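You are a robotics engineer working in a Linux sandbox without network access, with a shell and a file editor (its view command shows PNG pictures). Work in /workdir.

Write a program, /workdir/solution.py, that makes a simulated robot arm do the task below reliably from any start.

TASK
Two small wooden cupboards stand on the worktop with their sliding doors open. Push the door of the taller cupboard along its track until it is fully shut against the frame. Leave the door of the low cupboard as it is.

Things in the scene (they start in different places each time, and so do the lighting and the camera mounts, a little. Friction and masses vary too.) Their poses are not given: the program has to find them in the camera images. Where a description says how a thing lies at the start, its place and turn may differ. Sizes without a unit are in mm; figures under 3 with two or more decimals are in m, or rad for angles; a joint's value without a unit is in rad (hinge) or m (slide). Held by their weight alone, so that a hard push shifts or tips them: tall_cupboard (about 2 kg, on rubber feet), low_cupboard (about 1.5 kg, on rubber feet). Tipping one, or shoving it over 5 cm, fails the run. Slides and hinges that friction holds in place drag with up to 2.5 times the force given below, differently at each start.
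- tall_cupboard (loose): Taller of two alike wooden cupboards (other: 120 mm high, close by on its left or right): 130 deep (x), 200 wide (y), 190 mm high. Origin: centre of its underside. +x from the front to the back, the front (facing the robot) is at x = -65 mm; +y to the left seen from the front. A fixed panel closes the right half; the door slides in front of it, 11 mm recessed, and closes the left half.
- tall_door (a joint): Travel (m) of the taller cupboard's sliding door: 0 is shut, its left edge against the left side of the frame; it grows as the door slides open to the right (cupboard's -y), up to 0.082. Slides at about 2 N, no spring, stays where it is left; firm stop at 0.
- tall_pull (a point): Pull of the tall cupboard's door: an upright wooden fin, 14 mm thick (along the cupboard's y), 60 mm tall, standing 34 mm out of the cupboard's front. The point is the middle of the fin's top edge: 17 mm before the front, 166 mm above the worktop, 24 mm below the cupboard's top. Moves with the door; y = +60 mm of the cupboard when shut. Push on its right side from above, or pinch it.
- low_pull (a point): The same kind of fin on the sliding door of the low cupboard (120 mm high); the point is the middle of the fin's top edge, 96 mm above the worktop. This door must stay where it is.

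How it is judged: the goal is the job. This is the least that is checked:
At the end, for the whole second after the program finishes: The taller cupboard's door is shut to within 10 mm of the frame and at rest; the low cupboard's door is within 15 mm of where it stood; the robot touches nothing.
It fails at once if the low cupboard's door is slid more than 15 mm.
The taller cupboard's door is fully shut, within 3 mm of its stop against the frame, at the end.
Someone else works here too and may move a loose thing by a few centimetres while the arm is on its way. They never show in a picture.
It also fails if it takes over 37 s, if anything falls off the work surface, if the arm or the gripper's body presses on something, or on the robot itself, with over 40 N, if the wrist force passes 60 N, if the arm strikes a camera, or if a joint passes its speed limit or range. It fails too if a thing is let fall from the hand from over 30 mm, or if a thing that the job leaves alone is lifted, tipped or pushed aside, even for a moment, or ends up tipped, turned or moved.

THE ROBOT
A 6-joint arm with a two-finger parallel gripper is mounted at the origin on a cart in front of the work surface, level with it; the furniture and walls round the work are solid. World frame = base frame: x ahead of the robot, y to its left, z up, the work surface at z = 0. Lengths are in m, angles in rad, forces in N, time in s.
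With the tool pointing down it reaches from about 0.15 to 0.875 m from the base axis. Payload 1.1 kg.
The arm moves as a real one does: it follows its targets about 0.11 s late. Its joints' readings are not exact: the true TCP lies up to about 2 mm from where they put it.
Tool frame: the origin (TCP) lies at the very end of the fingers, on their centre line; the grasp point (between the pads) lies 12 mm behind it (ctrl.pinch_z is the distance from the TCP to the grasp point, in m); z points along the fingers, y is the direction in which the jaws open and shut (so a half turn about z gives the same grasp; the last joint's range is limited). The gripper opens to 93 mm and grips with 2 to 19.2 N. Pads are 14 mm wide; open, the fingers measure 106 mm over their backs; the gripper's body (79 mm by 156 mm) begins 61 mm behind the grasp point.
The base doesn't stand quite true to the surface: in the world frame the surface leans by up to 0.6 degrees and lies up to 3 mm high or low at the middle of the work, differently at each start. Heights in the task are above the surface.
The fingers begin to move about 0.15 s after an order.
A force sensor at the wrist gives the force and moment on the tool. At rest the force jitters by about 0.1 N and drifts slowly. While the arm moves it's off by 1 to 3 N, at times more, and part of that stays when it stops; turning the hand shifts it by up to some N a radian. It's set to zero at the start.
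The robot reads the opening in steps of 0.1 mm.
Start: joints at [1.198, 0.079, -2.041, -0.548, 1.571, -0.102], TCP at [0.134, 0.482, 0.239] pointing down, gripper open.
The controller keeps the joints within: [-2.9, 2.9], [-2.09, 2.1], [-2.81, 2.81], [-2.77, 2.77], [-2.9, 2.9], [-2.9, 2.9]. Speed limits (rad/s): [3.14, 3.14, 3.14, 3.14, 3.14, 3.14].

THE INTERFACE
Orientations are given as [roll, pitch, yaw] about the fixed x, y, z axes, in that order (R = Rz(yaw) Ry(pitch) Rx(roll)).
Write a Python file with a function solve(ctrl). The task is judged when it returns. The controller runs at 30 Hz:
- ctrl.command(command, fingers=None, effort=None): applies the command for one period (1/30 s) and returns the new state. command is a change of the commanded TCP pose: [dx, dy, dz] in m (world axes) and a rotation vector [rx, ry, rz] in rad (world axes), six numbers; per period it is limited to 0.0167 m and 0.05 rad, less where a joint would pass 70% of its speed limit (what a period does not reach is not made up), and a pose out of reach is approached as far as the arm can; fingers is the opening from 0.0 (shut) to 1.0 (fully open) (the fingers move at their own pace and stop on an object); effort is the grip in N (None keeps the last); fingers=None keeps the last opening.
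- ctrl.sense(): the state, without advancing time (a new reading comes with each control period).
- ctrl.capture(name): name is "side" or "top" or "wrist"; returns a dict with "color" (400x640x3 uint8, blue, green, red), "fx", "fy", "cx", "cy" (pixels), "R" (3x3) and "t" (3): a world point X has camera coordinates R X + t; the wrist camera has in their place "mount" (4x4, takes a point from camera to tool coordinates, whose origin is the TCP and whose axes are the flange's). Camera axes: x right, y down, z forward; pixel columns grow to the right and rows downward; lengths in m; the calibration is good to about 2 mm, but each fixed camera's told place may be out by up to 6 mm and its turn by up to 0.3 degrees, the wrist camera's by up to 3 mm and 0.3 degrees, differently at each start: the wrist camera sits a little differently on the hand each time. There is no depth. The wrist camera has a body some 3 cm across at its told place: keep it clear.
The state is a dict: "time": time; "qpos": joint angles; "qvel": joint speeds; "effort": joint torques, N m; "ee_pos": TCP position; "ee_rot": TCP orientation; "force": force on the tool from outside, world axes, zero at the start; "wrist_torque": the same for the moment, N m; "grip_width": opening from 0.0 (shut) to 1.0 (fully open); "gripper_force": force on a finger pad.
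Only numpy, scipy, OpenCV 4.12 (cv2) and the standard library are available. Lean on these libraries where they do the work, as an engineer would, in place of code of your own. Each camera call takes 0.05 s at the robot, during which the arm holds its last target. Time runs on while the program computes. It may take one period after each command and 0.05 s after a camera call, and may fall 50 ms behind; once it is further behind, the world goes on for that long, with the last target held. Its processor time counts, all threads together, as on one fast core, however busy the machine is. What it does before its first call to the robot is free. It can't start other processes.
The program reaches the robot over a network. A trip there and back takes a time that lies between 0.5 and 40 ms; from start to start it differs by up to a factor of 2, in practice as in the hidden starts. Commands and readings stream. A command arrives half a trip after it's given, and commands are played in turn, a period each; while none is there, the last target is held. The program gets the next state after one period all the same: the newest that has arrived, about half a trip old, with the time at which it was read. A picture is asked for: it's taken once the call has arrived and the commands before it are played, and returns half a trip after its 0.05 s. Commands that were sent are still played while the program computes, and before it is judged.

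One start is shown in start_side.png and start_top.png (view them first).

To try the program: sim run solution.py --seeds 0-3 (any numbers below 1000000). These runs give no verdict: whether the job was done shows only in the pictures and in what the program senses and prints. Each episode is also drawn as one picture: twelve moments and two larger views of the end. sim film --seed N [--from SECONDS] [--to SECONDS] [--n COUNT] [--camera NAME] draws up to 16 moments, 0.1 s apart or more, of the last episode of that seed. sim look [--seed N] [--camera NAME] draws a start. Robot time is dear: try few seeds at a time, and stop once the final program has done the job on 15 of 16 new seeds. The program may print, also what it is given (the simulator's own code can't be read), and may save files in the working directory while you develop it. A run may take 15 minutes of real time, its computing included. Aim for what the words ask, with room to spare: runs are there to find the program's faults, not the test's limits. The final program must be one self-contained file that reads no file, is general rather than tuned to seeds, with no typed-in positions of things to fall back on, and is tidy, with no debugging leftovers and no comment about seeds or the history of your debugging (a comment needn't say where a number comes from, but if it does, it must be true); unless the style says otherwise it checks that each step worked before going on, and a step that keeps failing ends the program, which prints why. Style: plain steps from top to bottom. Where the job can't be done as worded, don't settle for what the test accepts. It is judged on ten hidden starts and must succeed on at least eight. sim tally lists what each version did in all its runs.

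View /workdir/start_side.png

View /workdir/start_top.png

```bash
cd /workdir; ls -la; sim --help; sim run --help; sim look --help; nproc
```

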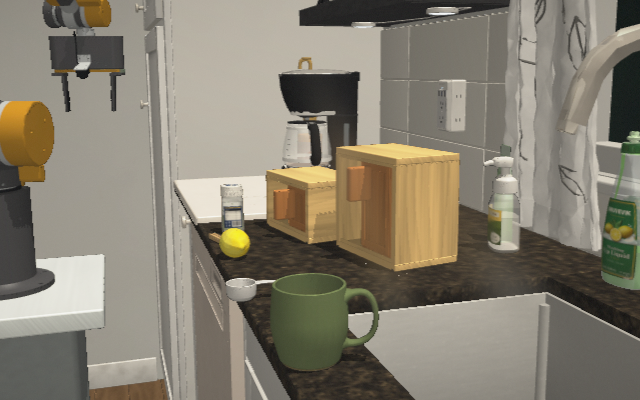

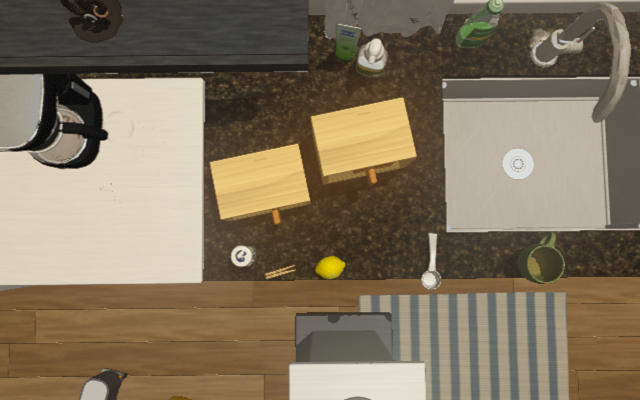

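```text
total 660
drwxr-xr-x  3 agent agent   4096 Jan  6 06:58 .
drwxr-xr-x 23 root  root    4096 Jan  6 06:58 ..
drwxr-xr-x  2 agent agent   4096 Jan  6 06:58 pics
-rw-r--r--  1 agent agent 327493 Jan  1  1970 start_side.png
-rw-r--r--  1 agent agent 334270 Jan  1  1970 start_top.png
usage: sim [-h] {run,look,film,tally} ...

positional arguments:
  {run,look,film,tally}

options:
  -h, --help            show this help message and exit
usage: sim run [-h] [--seeds SEEDS] [--film] program

positional arguments:
  program

options:
  -h, --help     show this help message and exit
  --seeds SEEDS
  --film
usage: sim look [-h] [--seed SEED] [--camera CAMERA]

options:
  -h, --help       show this help message and exit
  --seed SEED
  --camera CAMERA
4
```

```bash
cd /workdir; for s in 1 2 3 4 5 6 7 8; do sim look --seed $s --camera top; done; sim look --seed 1 --camera wrist; ls pics; python3 -c "import cv2,scipy;print(cv2.__version__,scipy.__version__)"; sim tally
```

```text
picture: /workdir/pics/look_1.png
picture: /workdir/pics/look_2.png
picture: /workdir/pics/look_3.png
picture: /workdir/pics/look_4.png
picture: /workdir/pics/look_5.png
picture: /workdir/pics/look_6.png
picture: /workdir/pics/look_7.png
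picture: /workdir/pics/look_8.png
picture: /workdir/pics/look_9.png
look_1.png
look_2.png
look_3.png
look_4.png
look_5.png
look_6.png
look_7.png
look_8.png
look_9.png
4.12.0 1.16.1
no runs yet
```

```bash
cd /workdir; python3 -c "
import cv2,numpy as np
im=[cv2.imread(f'pics/look_{i}.png') for i in range(1,10)]
print([i.shape for i in im])
im=[cv2.resize(i,(640,400)) for i in im]
cv2.imwrite('m.png',np.vstack([np.hstack(im[i:i+3]) for i in (0,3,6)]))"
```

View /workdir/m.png

```text
[(400, 640, 3), (400, 640, 3), (400, 640, 3), (400, 640, 3), (400, 640, 3), (400, 640, 3), (400, 640, 3), (400, 640, 3), (400, 640, 3)]
```

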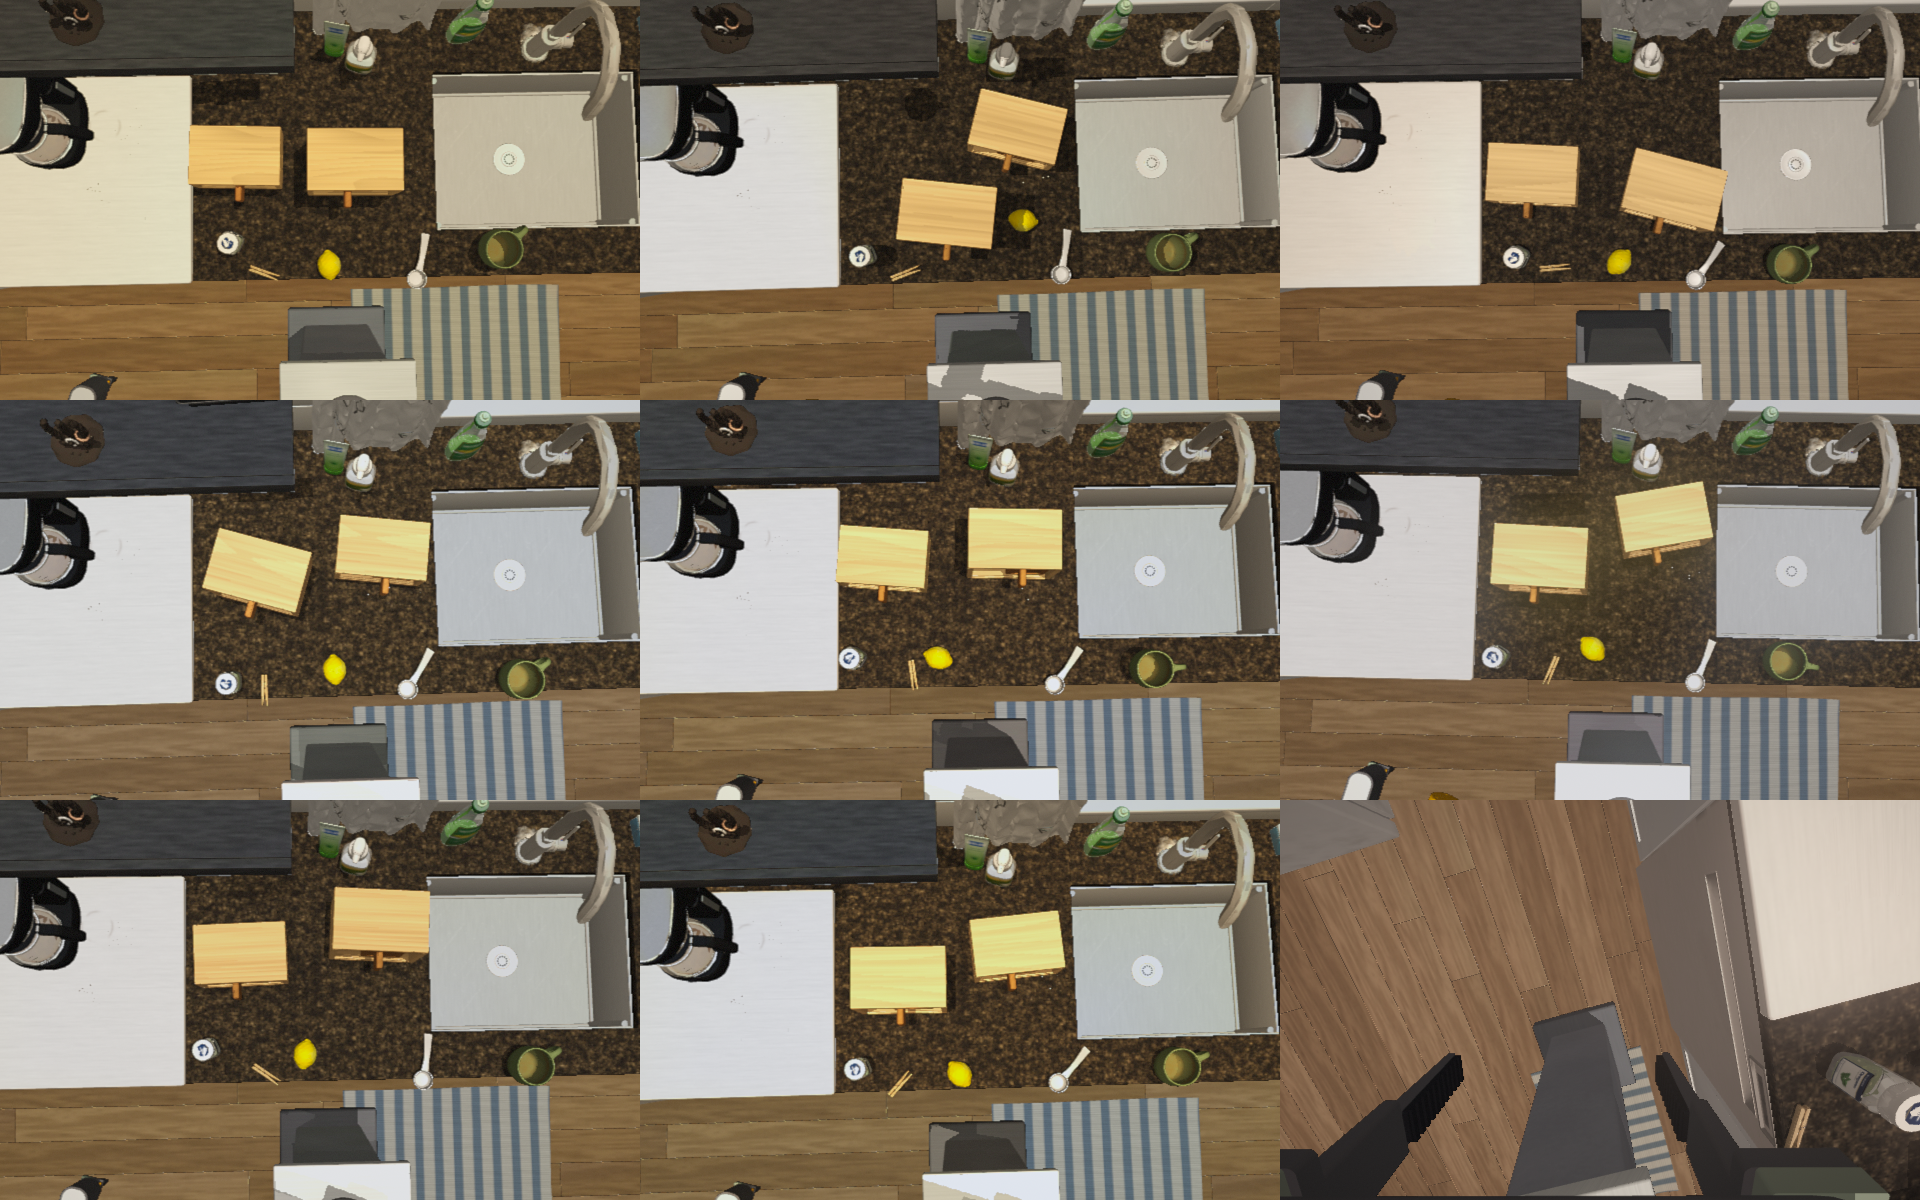

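```bash
cd /workdir; mkdir -p d; cat > probe.py <<'E'
import numpy as np, pickle, time
def solve(ctrl):
    np.set_printoptions(precision=4,suppress=True)
    s=ctrl.sense(); print(s, ctrl.pinch_z)
    out={}
    for n in ("top","side","wrist"):
        c=ctrl.capture(n); out[n]=c
        print(n,{k:v for k,v in c.items() if k!='color'})
        if 'R' in c: print('pos',-np.array(c['R']).T@c['t'])
    pickle.dump((s,out),open('d/probe.pkl','wb'))
E
sim run probe.py --seeds 1; ls d
```

```text
seed 1: ran (1.5 s)
  peaks (forces smoothed over 0.04 s; joint_speed as a share of its limit): {'wrist_N': 0.03, 'joint_speed': 0.0}
  printed:
    {'time': 0.0, 'qpos': array([ 1.1977,  0.0789, -2.0417, -0.5476,  1.5708, -0.1023]), 'qvel': array([-0.0002, -0.0039,  0.0004,  0.0006,  0.0006,  0.0004]), 'effort': array([ -0.0603, -12.3244,   8.5433,  -1.6837,   0.016 ,   0.0236]), 'ee_pos': array([0.1335, 0.4812, 0.2377]), 'ee_rot': array([-3.1414,  0.0022,  1.3   ]), 'force': array([0., 0., 0.]), 'wrist_torque': array([0.007 , 0.0047, 0.0026]), 'gripper_force': 0.0, 'grip_width': 1.0003006872852234} 0.0115
    top {'fx': 599.8483360024103, 'fy': 599.8483360024103, 'cx': 320.23477448915213, 'cy': 188.5369764482511, 'R': array([[-0.0192, -0.9998,  0.006 ],
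           [-0.9982,  0.0189, -0.0577],
           [ 0.0576, -0.0071, -0.9983]]), 't': array([0.074 , 0.5506, 1.3966])}
    pos [0.4706 0.0736 1.4256]
    side {'fx': 702.1501101502378, 'fy': 702.1501101502378, 'cx': 325.85101228097574, 'cy': 190.56031248846278, 'R': array([[ 0.9511, -0.3084, -0.0186],
           [-0.0728, -0.1652, -0.9836],
           [ 0.3003,  0.9368, -0.1796]]), 't': array([-0.5192,  0.1518,  1.1066])}
    pos [ 0.1725 -1.1717  0.3383]
    wrist {'fx': 322.29877167748646, 'fy': 322.29877167748646, 'cx': 311.61921488384667, 'cy': 200.55625748723696, 'mount': array([[ 0.0003, -0.9608, -0.2774,  0.0708],
           [ 1.    ,  0.0004, -0.0004,  0.0139],
           [ 0.0005, -0.2774,  0.9608, -0.1423],
           [ 0.    ,  0.    ,  0.    ,  1.    ]])}
1 run
probe.pkl
```

```bash
cd /workdir; for s in 9 10 11 12 13 14 15 16 17 18 19 20; do sim look --seed $s --camera top >/dev/null; done; python3 -c "
import cv2,numpy as np
im=[cv2.imread(f'pics/look_{i}.png')[30:300,150:470] for i in range(10,22)]
im=[cv2.resize(i,None,fx=1.5,fy=1.5,interpolation=cv2.INTER_CUBIC) for i in im]
cv2.imwrite('m.png',np.vstack([np.hstack(im[i:i+4]) for i in (0,4,8)]))
for i in list(range(1,9))+list(range(10,22)):
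    a=cv2.imread(f'pics/look_{i}.png');h=cv2.cvtColor(a,cv2.COLOR_BGR2HSV)
    m=cv2.inRange(h,(12,80,170),(35,180,255))>0
    print(i,m.sum(),np.median(a[m],0),np.median(h[m],0),'floor',np.median(h[300:380,20:250].reshape(-1,3),0),'board',np.median(h[200:270,20:150].reshape(-1,3),0))
"
```

View /workdir/m.png

```text
1 11469 [110. 191. 235.] [ 20. 136. 235.] floor [ 17. 149. 132.] board [ 23.  43. 223.]
2 11230 [113. 184. 226.] [ 19. 128. 226.] floor [ 17. 143. 123.] board [ 18.   6. 217.]
3 11476 [123. 184. 223.] [ 18. 115. 223.] floor [ 15. 139. 117.] board [ 18.  33. 220.]
4 11968 [140. 210. 229.] [ 24.  99. 229.] floor [ 16. 112. 125.] board [ 30.   1. 215.]
5 11515 [139. 213. 228.] [ 25. 100. 228.] floor [ 17. 118. 122.] board [120.   2. 216.]
6 9375 [143. 205. 220.] [ 24.  89. 220.] floor [ 16. 116. 121.] board [ 12.   6. 209.]
7 11839 [124. 194. 228.] [ 20. 116. 228.] floor [ 17. 126. 124.] board [ 18.   6. 213.]
8 11546 [139. 219. 226.] [ 27.  98. 226.] floor [ 18. 121. 121.] board [110.   6. 217.]
10 11041 [130. 199. 231.] [ 21. 112. 231.] floor [ 17. 124. 124.] board [ 18.   6. 217.]
11 11423 [110. 180. 226.] [ 18. 131. 226.] floor [ 16. 143. 130.] board [ 19.  41. 224.]
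12 9527 [117. 182. 226.] [ 18. 124. 226.] floor [ 16. 141. 127.] board [ 20.  32. 222.]
13 11014 [125. 187. 227.] [ 18. 115. 227.] floor [ 17. 126. 127.] board [ 20.   9. 217.]
14 11803 [112. 180. 219.] [ 19. 125. 219.] floor [ 16. 134. 123.] board [ 20.  32. 218.]
15 11893 [107. 173. 214.] [ 19. 128. 214.] floor [ 16. 144. 130.] board [ 17.  42. 227.]
16 12075 [141. 209. 228.] [ 23.  97. 228.] floor [ 16. 106. 127.] board [ 18.   6. 216.]
17 11015 [126. 202. 229.] [ 22. 115. 229.] floor [ 17. 117. 123.] board [ 30.   2. 215.]
18 11642 [110. 188. 226.] [ 20. 131. 226.] floor [ 19. 135. 124.] board [ 31.  25. 213.]
19 11351 [ 99. 165. 201.] [ 19. 130. 201.] floor [ 16. 147. 122.] board [ 20.  41. 224.]
20 11456 [114. 179. 223.] [ 18. 125. 223.] floor [ 17. 129. 126.] board [ 28.  21. 216.]
21 11609 [108. 173. 212.] [ 19. 125. 212.] floor [ 16. 137. 128.] board [ 19.  37. 223.]
```

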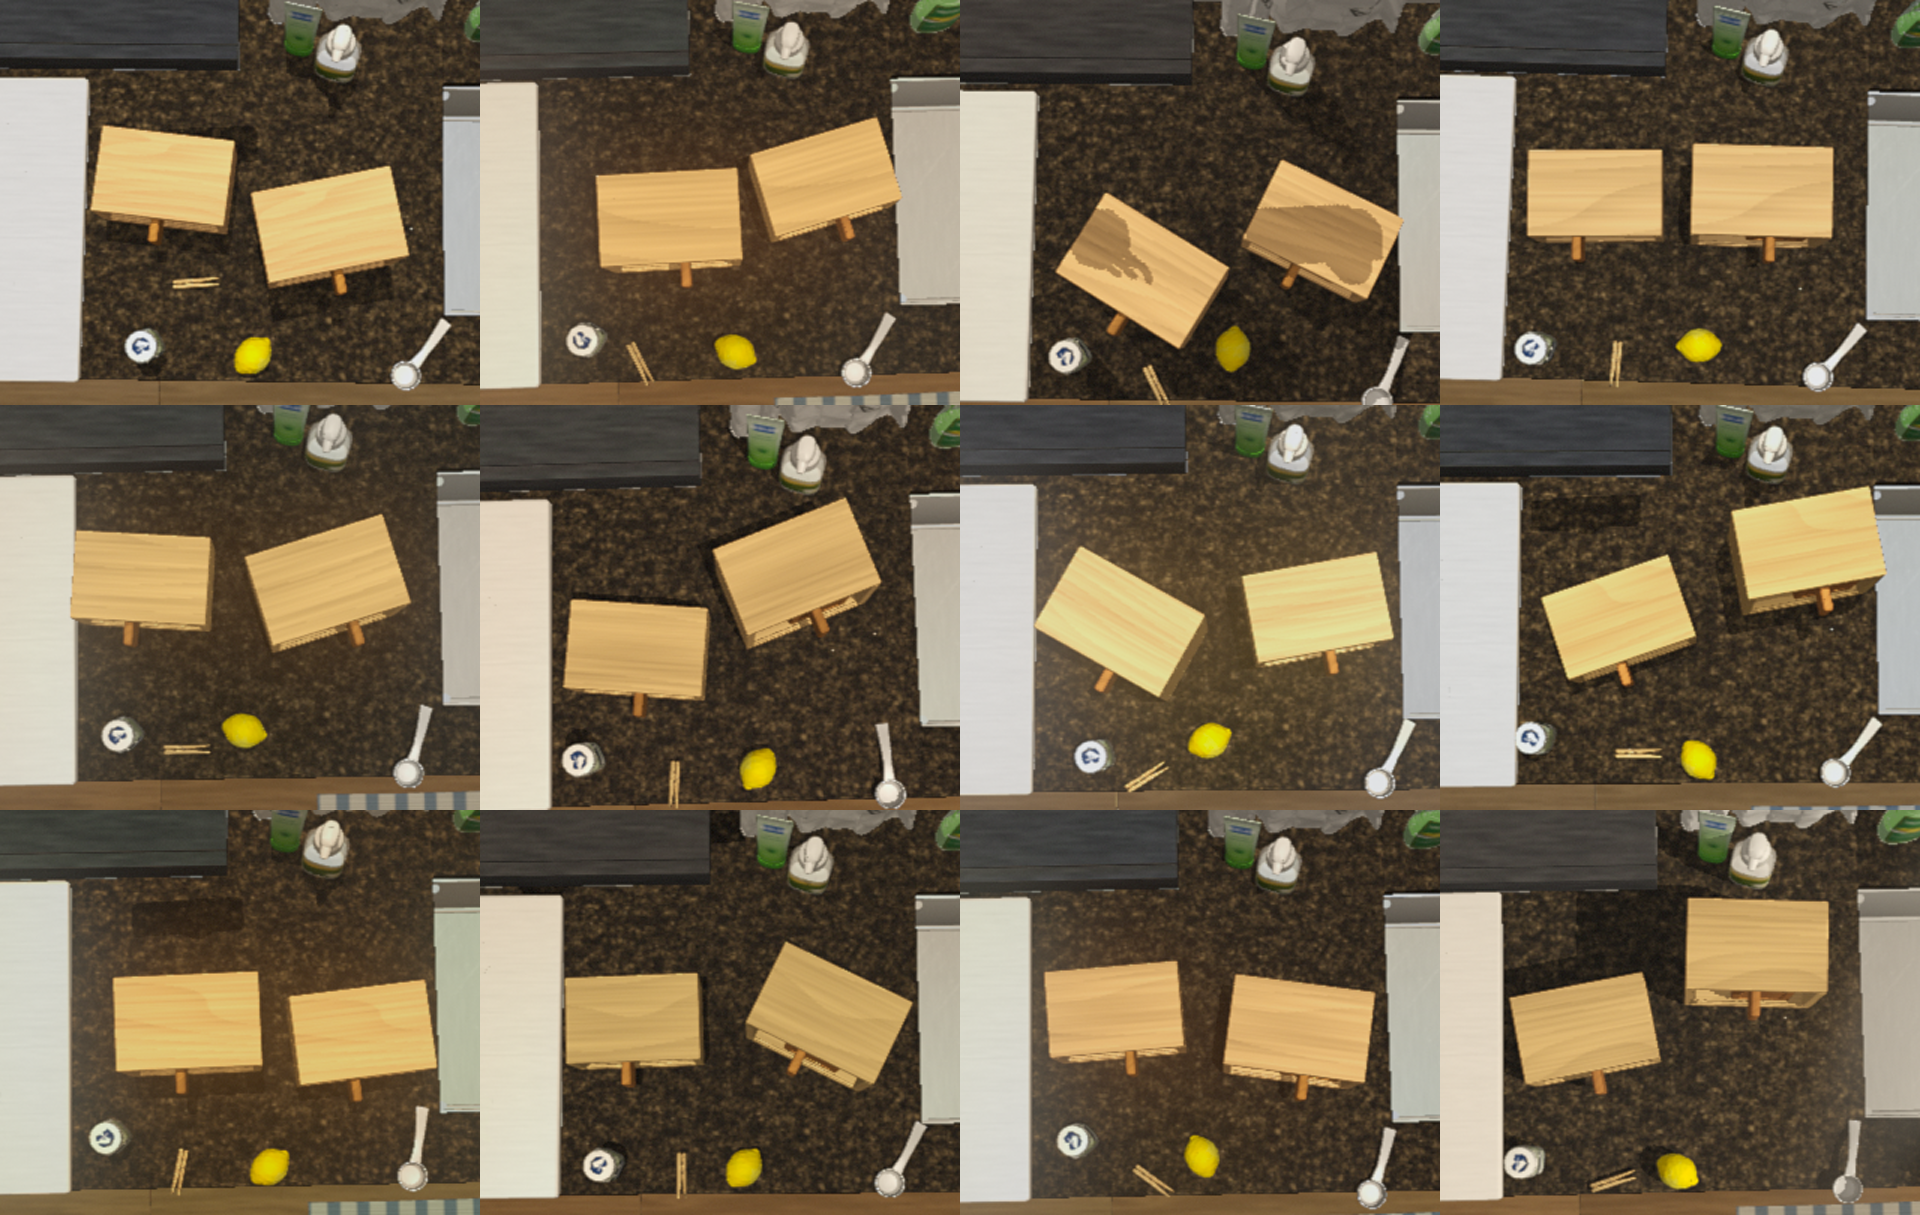

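```bash
cd /workdir; cat > base.py <<'E'
"""Shut the sliding door of the taller of two cupboards.

The fixed cameras find the cupboards and tell which is the taller. The wrist
camera then measures that cupboard and its pull from close by. The closed
fingers go down on the right of the pull and push it along the track until the
stop is felt, and a last look checks that the door is shut.

A cupboard's pose is (x, y, yaw) of its origin in the world.
"""
import cv2
import numpy as np
from scipy.optimize import least_squares
from scipy.spatial.transform import Rotation

cv2.setNumThreads(1)

# The cupboards, in their own frame (m).
HALF_DEPTH, HALF_WIDTH = 0.065, 0.100
TALL, LOW = 0.190, 0.120
PULL_TOP, PULL_THICKNESS = 0.166, 0.014
PULL_SHUT_Y, DOOR_TRAVEL = 0.060, 0.082

PERIOD = 1 / 30


class Failure(Exception):
    """A step that could not be done."""


# ---------------------------------------------------------------- geometry

def turn(yaw):
    return Rotation.from_euler("z", yaw).as_matrix()


def to_world(pose, points):
    return np.asarray(points) @ turn(pose[2]).T + [pose[0], pose[1], 0.0]


def to_cupboard(pose, points):
    return (np.asarray(points) - [pose[0], pose[1], 0.0]) @ turn(pose[2])


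# ------------------------------------------------------------------ vision

class View:
    """One picture, with the projection from the world into it."""

    def __init__(self, shot, state=None):
        if "mount" in shot:
            tool = np.eye(4)
            tool[:3, :3] = Rotation.from_euler("xyz", state["ee_rot"]).as_matrix()
            tool[:3, 3] = state["ee_pos"]
            extrinsic = np.linalg.inv(tool @ shot["mount"])[:3]
        else:
            extrinsic = np.column_stack([shot["R"], shot["t"]])
        intrinsic = np.array([[shot["fx"], 0, shot["cx"]], [0, shot["fy"], shot["cy"]], [0, 0, 1]])
        self.matrix = intrinsic @ extrinsic
        self.color = shot["color"]
        blue, _, red = cv2.split(self.color.astype(np.float32))
        # High on bright wood, low on whatever is dark, grey or white.
        self.wood = np.clip(np.minimum(red, 2.5 * (red - blue)), 0, None)

    def project(self, points):
        pixels = points @ self.matrix[:, :3].T + self.matrix[:, 3]
        return pixels[..., :2] / pixels[..., 2:]

    def sample(self, image, points):
        """The image's values at a 2-D array of world points; NaN outside it."""
        pixels = self.project(points).astype(np.float32)
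        return cv2.remap(image, pixels, None, cv2.INTER_LINEAR, borderValue=(np.nan,) * 4)


def grid(xs, ys, z):
    return np.stack(np.broadcast_arrays(xs[:, None], ys[None, :], z), axis=-1)


def match_outline(view, height, centre, reach, yaws, step):
    """Poses near centre at which a cupboard's top fits the picture's edges, best first."""
    half_x, half_y = round(HALF_DEPTH / step), round(HALF_WIDTH / step)
    count = round(reach / step)
    xs = step * np.arange(-count - half_x, count + half_x + 1)
    ys = step * np.arange(-count - half_y, count + half_y + 1)
    plane = grid(xs, ys, height)
    size = 2 * count + 1
    found = []
    for yaw in yaws:
        frame = (centre[0], centre[1], yaw)
        flat = cv2.GaussianBlur(view.sample(view.wood, to_world(frame, plane)), (5, 5), 1.0)
        rise_x, rise_y = (np.clip(np.nan_to_num(g), -30, 30) for g in np.gradient(flat))
        across = cv2.blur(rise_x, (2 * half_y + 1, 1))[:, half_y:-half_y]
        along = cv2.blur(rise_y, (1, 2 * half_x + 1))[half_x:-half_x]
        score = across[:size] - across[-size:] + along[:, :size] - along[:, -size:]
        peaks = (score == cv2.dilate(score, np.ones((15, 15)))) & (score > 30)
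        for i, j in np.argwhere(peaks):
            x, y, _ = to_world(frame, [(i - count) * step, (j - count) * step, 0])
            found.append((score[i, j], np.array([x, y, yaw])))
    return [pose for _, pose in sorted(found, key=lambda item: -item[0])]


def find_cupboards(top, height):
    """The two best-fitting cupboard tops in the arm's reach, if both were this high."""
    poses = match_outline(top, height, (0.5, 0.0), 0.4, np.radians(np.arange(-48, 49, 3)), 0.004)
    others = [p for p in poses if np.linalg.norm(p[:2] - poses[0][:2]) > 2 * HALF_DEPTH]
    if not others:
        raise Failure("the top camera does not show two cupboards")
    return sorted([poses[0], others[0]], key=lambda p: p[1])


def silhouette(view, cupboards):
    mask = np.zeros(view.wood.shape, np.uint8)
    for pose, height in cupboards:
        corners = [(x, y, z) for x in (-HALF_DEPTH, HALF_DEPTH)
                   for y in (-HALF_WIDTH, HALF_WIDTH) for z in (0, height)]
        pixels = view.project(to_world(pose, corners)).round().astype(np.int32)
        cv2.fillConvexPoly(mask, cv2.convexHull(pixels), 1)
    return mask > 0


def find_tall_cupboard(top, side):
    """Either cupboard could be the tall one: take the pairing that the side view bears out."""
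    as_tall, as_low = find_cupboards(top, TALL), find_cupboards(top, LOW)
    hsv = cv2.cvtColor(side.color, cv2.COLOR_BGR2HSV)
    wooden = cv2.inRange(hsv, (8, 70, 70), (32, 200, 255)) > 0
    agreement = []
    for i in (0, 1):
        mask = silhouette(side, [(as_tall[i], TALL), (as_low[1 - i], LOW)])
        agreement.append(np.count_nonzero(mask & wooden) - np.count_nonzero(mask & ~wooden))
    print('agree', agreement)
    return as_tall[int(np.argmax(agreement))]


# ------------------------------------------------------------------ motion

class Arm:
    """Keeps track of the commanded pose; the tool always points down."""

    def __init__(self, ctrl):
        self.ctrl = ctrl
        self.state = ctrl.sense()
        self.target = np.array(self.state["ee_pos"])
        self.attitude = Rotation.from_euler("xyz", self.state["ee_rot"])

    def step(self, shift=(0, 0, 0), spin=(0, 0, 0), fingers=None):
        self.state = self.ctrl.command(np.r_[shift, spin], fingers=fingers)
        self.target = self.target + shift
        self.attitude = Rotation.from_rotvec(spin) * self.attitude

    def wait(self, seconds, fingers=None):
        for _ in range(round(seconds / PERIOD)):
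            self.step(fingers=fingers)

    def move(self, goal, yaw, speed):
        shift = goal - self.target
        spin = (Rotation.from_euler("xyz", [np.pi, 0, yaw]) * self.attitude.inv()).as_rotvec()
        duration = max(np.linalg.norm(shift) / speed, np.linalg.norm(spin) / 0.6, 0.4)
        progress = (1 - np.cos(np.linspace(0, np.pi, round(duration / PERIOD) + 1))) / 2
        for share in np.diff(progress):
            self.step(share * shift, share * spin)

    def look(self):
        return View(self.ctrl.capture("wrist"), self.state)
E
cat base.py - > probe.py <<'E'
import pickle,time,os
def solve(ctrl):
    np.set_printoptions(precision=4,suppress=True)
    out={}
    arm=Arm(ctrl)
    out['top']=ctrl.capture('top');out['side']=ctrl.capture('side')
    t=time.process_time()
    pose=find_tall_cupboard(View(out['top']),View(out['side']))
    print(pose,time.process_time()-t)
    out['pose']=pose
    arm.step(fingers=0)
    g=to_world(pose,[-0.095,0.0,0.25])
    arm.move(g,pose[2],0.2)
    for k in range(5):
        arm.wait(0.133);print(arm.state['time'],arm.state['ee_pos']-g,arm.state['ee_rot'],arm.state['force'])
    print(arm.state['qpos'])
    out['w1']=(ctrl.capture('wrist'),arm.state);out['s1']=ctrl.capture('side')
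    g=to_world(pose,[-0.087,-0.04,0.21])
    arm.move(g,pose[2],0.1);arm.wait(0.5)
    out['w2']=(ctrl.capture('wrist'),arm.state);out['s2']=ctrl.capture('side')
    pickle.dump(out,open('d/p%d.pkl'%len(os.listdir('d')),'wb'))
E
cat > t0.py <<'E'
from base import *
import pickle,time
s,o=pickle.load(open('d/probe.pkl','rb'))
t=time.time();print(find_tall_cupboard(View(o['top']),View(o['side'])),time.time()-t)
ims=[]
for i in list(range(1,9))+list(range(10,22)):
    c=dict(o['top']);c['color']=cv2.imread(f'pics/look_{i}.png');v=View(c);im=c['color'].copy()
    for h,col in((TALL,(0,0,255)),(LOW,(255,0,0))):
        for p in find_cupboards(v,h):
            cv2.polylines(im,[v.project(to_world(p,[(a*.065,b*.1,h) for a,b in((1,1),(1,-1),(-1,-1),(-1,1))])).round().astype(np.int32)],True,col)
    ims.append(im[30:300,150:470])
cv2.imwrite('m.png',np.vstack([np.hstack(ims[i:i+5]) for i in (0,5,10,15)]))
E
python3 t0.py
```

View /workdir/m.png

```text
agree [np.int64(12403), np.int64(9891)]
[ 0.6   -0.008  0.   ] 0.19990825653076172
```

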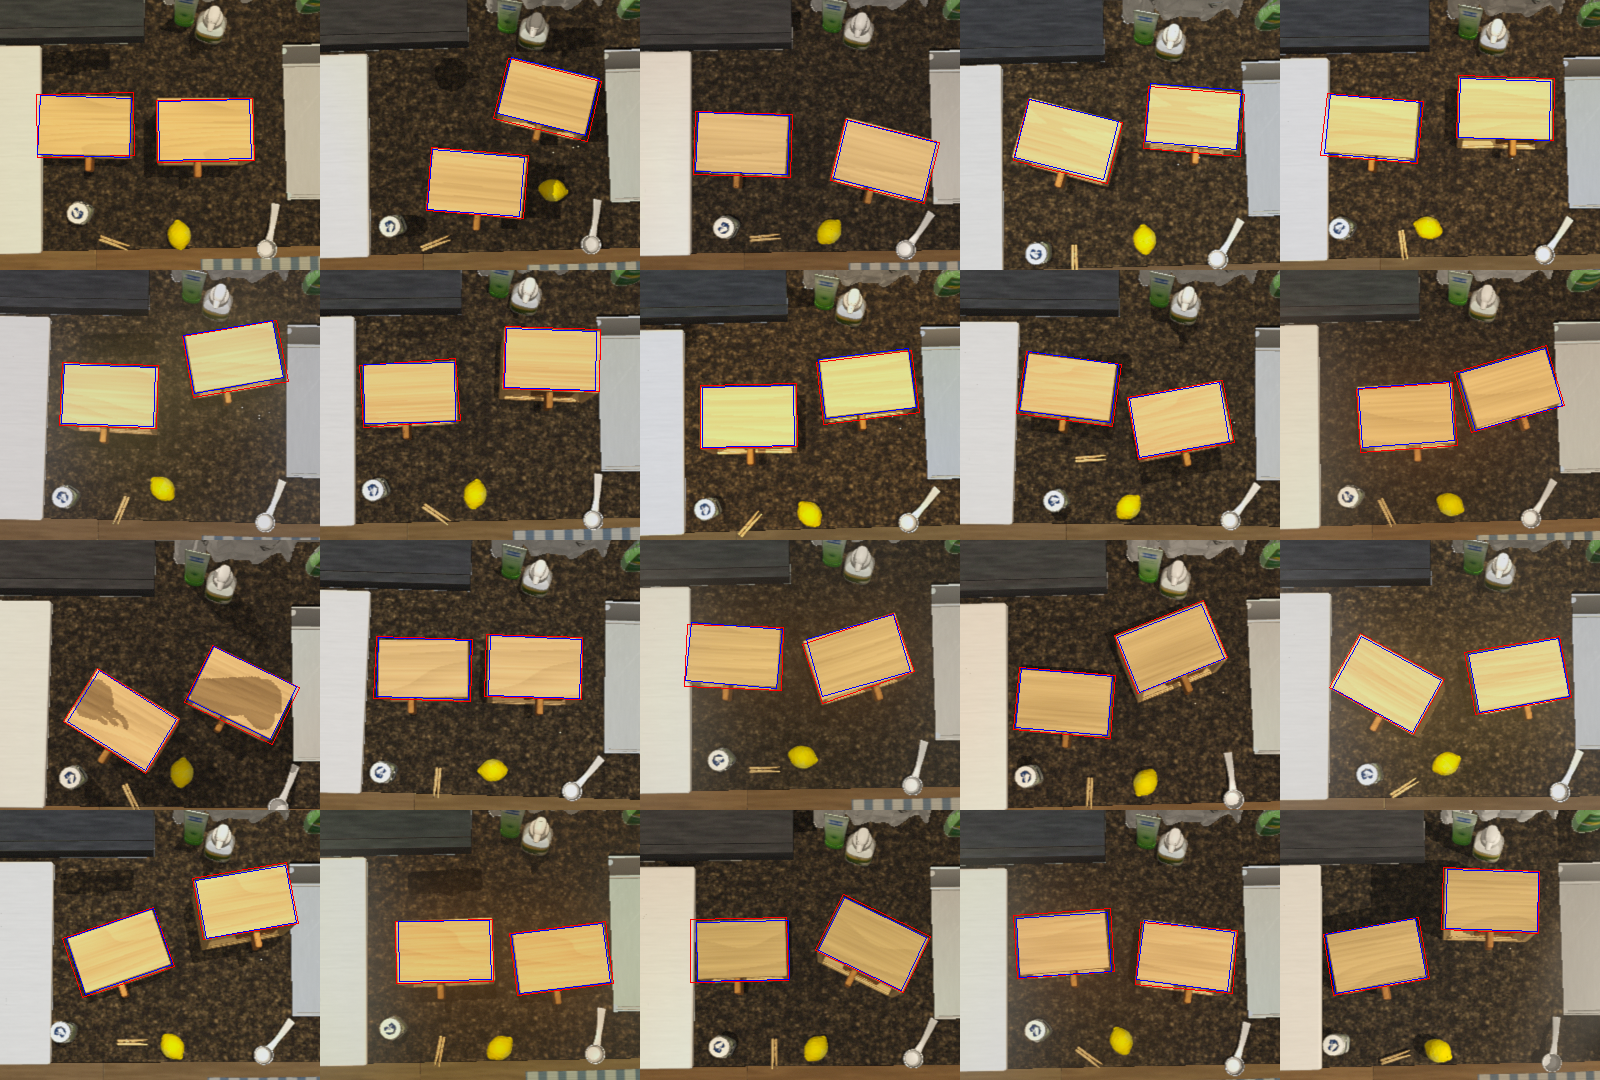

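```bash
cd /workdir; sim run probe.py --seeds 11; sim run probe.py --seeds 20;  sim run probe.py --seeds 15; ls d; python3 -c "
import pickle,cv2,numpy as np
r=[]
for i in (1,2,3):
    o=pickle.load(open(f'd/p{i}.pkl','rb'));r.append(np.hstack([o['w1'][0]['color'],o['w2'][0]['color'],o['s2']['color']]))
cv2.imwrite('m.png',np.vstack(r))"
```

View /workdir/m.png

```text
seed 11: ran (6.66 s, 0.18 s of it while the program computed)
  peaks (forces smoothed over 0.04 s; joint_speed as a share of its limit): {'wrist_N': 0.68, 'joint_speed': 0.16}
  printed:
    agree [np.int64(11438), np.int64(16287)]
    [ 0.5246  0.1706 -0.5236] 0.207265209
    3.5083 [0.     0.0007 0.0008] [ 3.1414 -0.0022 -0.5229] [-0.4037  0.6266  0.165 ]
    3.6417 [0.0001 0.0007 0.0008] [ 3.1414 -0.0023 -0.5234] [-0.3845  0.8287  0.0741]
    3.775 [0.0001 0.0007 0.0009] [ 3.1415 -0.0023 -0.5234] [-0.2985  0.7976  0.0528]
    3.9083 [0.0002 0.0007 0.0009] [ 3.1415 -0.0024 -0.5234] [-0.3196  0.7663  0.0395]
    4.0417 [0.0002 0.0007 0.0009] [ 3.1415 -0.0024 -0.5234] [-0.317   0.8137  0.0456]
    [ 0.3563  0.0449 -2.0391 -0.5147  1.5689  0.8797]
seed 11 drawn, picture: /workdir/pics/film_2_11.png
1 run
seed 20: ran (7.13 s, 0.17 s of it while the program computed)
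  peaks (forces smoothed over 0.04 s; joint_speed as a share of its limit): {'wrist_N': 0.63, 'joint_speed': 0.23}
  printed:
    agree [np.int64(18016), np.int64(10087)]
    [ 0.7023 -0.0386 -0.0524] 0.19769056300000004
    3.9583 [-0.0002  0.0004  0.0002] [ 3.1415 -0.0011 -0.0519] [ 1.3097 -0.7481  0.2055]
    4.0917 [-0.      0.0003  0.0004] [ 3.1415 -0.0013 -0.0521] [ 1.2003 -0.6645  0.0964]
    4.225 [0.     0.0003 0.0004] [ 3.1415 -0.0014 -0.0521] [ 1.334  -0.6043  0.0902]
    4.3583 [0.     0.0003 0.0005] [ 3.1415 -0.0015 -0.0521] [ 1.2764 -0.6711  0.1839]
    4.4917 [0.0001 0.0003 0.0002] [ 3.1415 -0.0011 -0.0521] [ 1.369  -0.5699  0.1562]
    [-0.1389  0.317  -1.7104 -0.4576  1.5708 -0.0867]
seed 20 drawn, picture: /workdir/pics/film_3_20.png
1 run
seed 15: ran (6.66 s, 0.18 s of it while the program computed)
  peaks (forces smoothed over 0.04 s; joint_speed as a share of its limit): {'wrist_N': 0.65, 'joint_speed': 0.16}
  printed:
    agree [np.int64(10564), np.int64(15390)]
    [ 0.5878  0.208  -0.5236] 0.22352200500000002
    3.5 [-0.      0.0007  0.0007] [ 3.1414 -0.0022 -0.5228] [ 0.0908 -0.8474  0.0126]
    3.6333 [0.0001 0.0007 0.0008] [ 3.1415 -0.0023 -0.5234] [-0.1374 -0.717   0.1046]
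    3.7667 [0.0001 0.0007 0.0009] [ 3.1415 -0.0023 -0.5235] [-0.0921 -0.7119  0.2052]
    3.9 [0.0002 0.0007 0.0009] [ 3.1416 -0.0024 -0.5235] [-0.1402 -0.778   0.2203]
    4.0333 [0.0002 0.0007 0.0008] [ 3.1414 -0.0022 -0.5235] [-0.0639 -0.7042  0.2275]
    [ 0.3794  0.2204 -1.8358 -0.4866  1.5689  0.9029]
seed 15 drawn, picture: /workdir/pics/film_4_15.png
1 run
p1.pkl
p2.pkl
p3.pkl
probe.pkl
```

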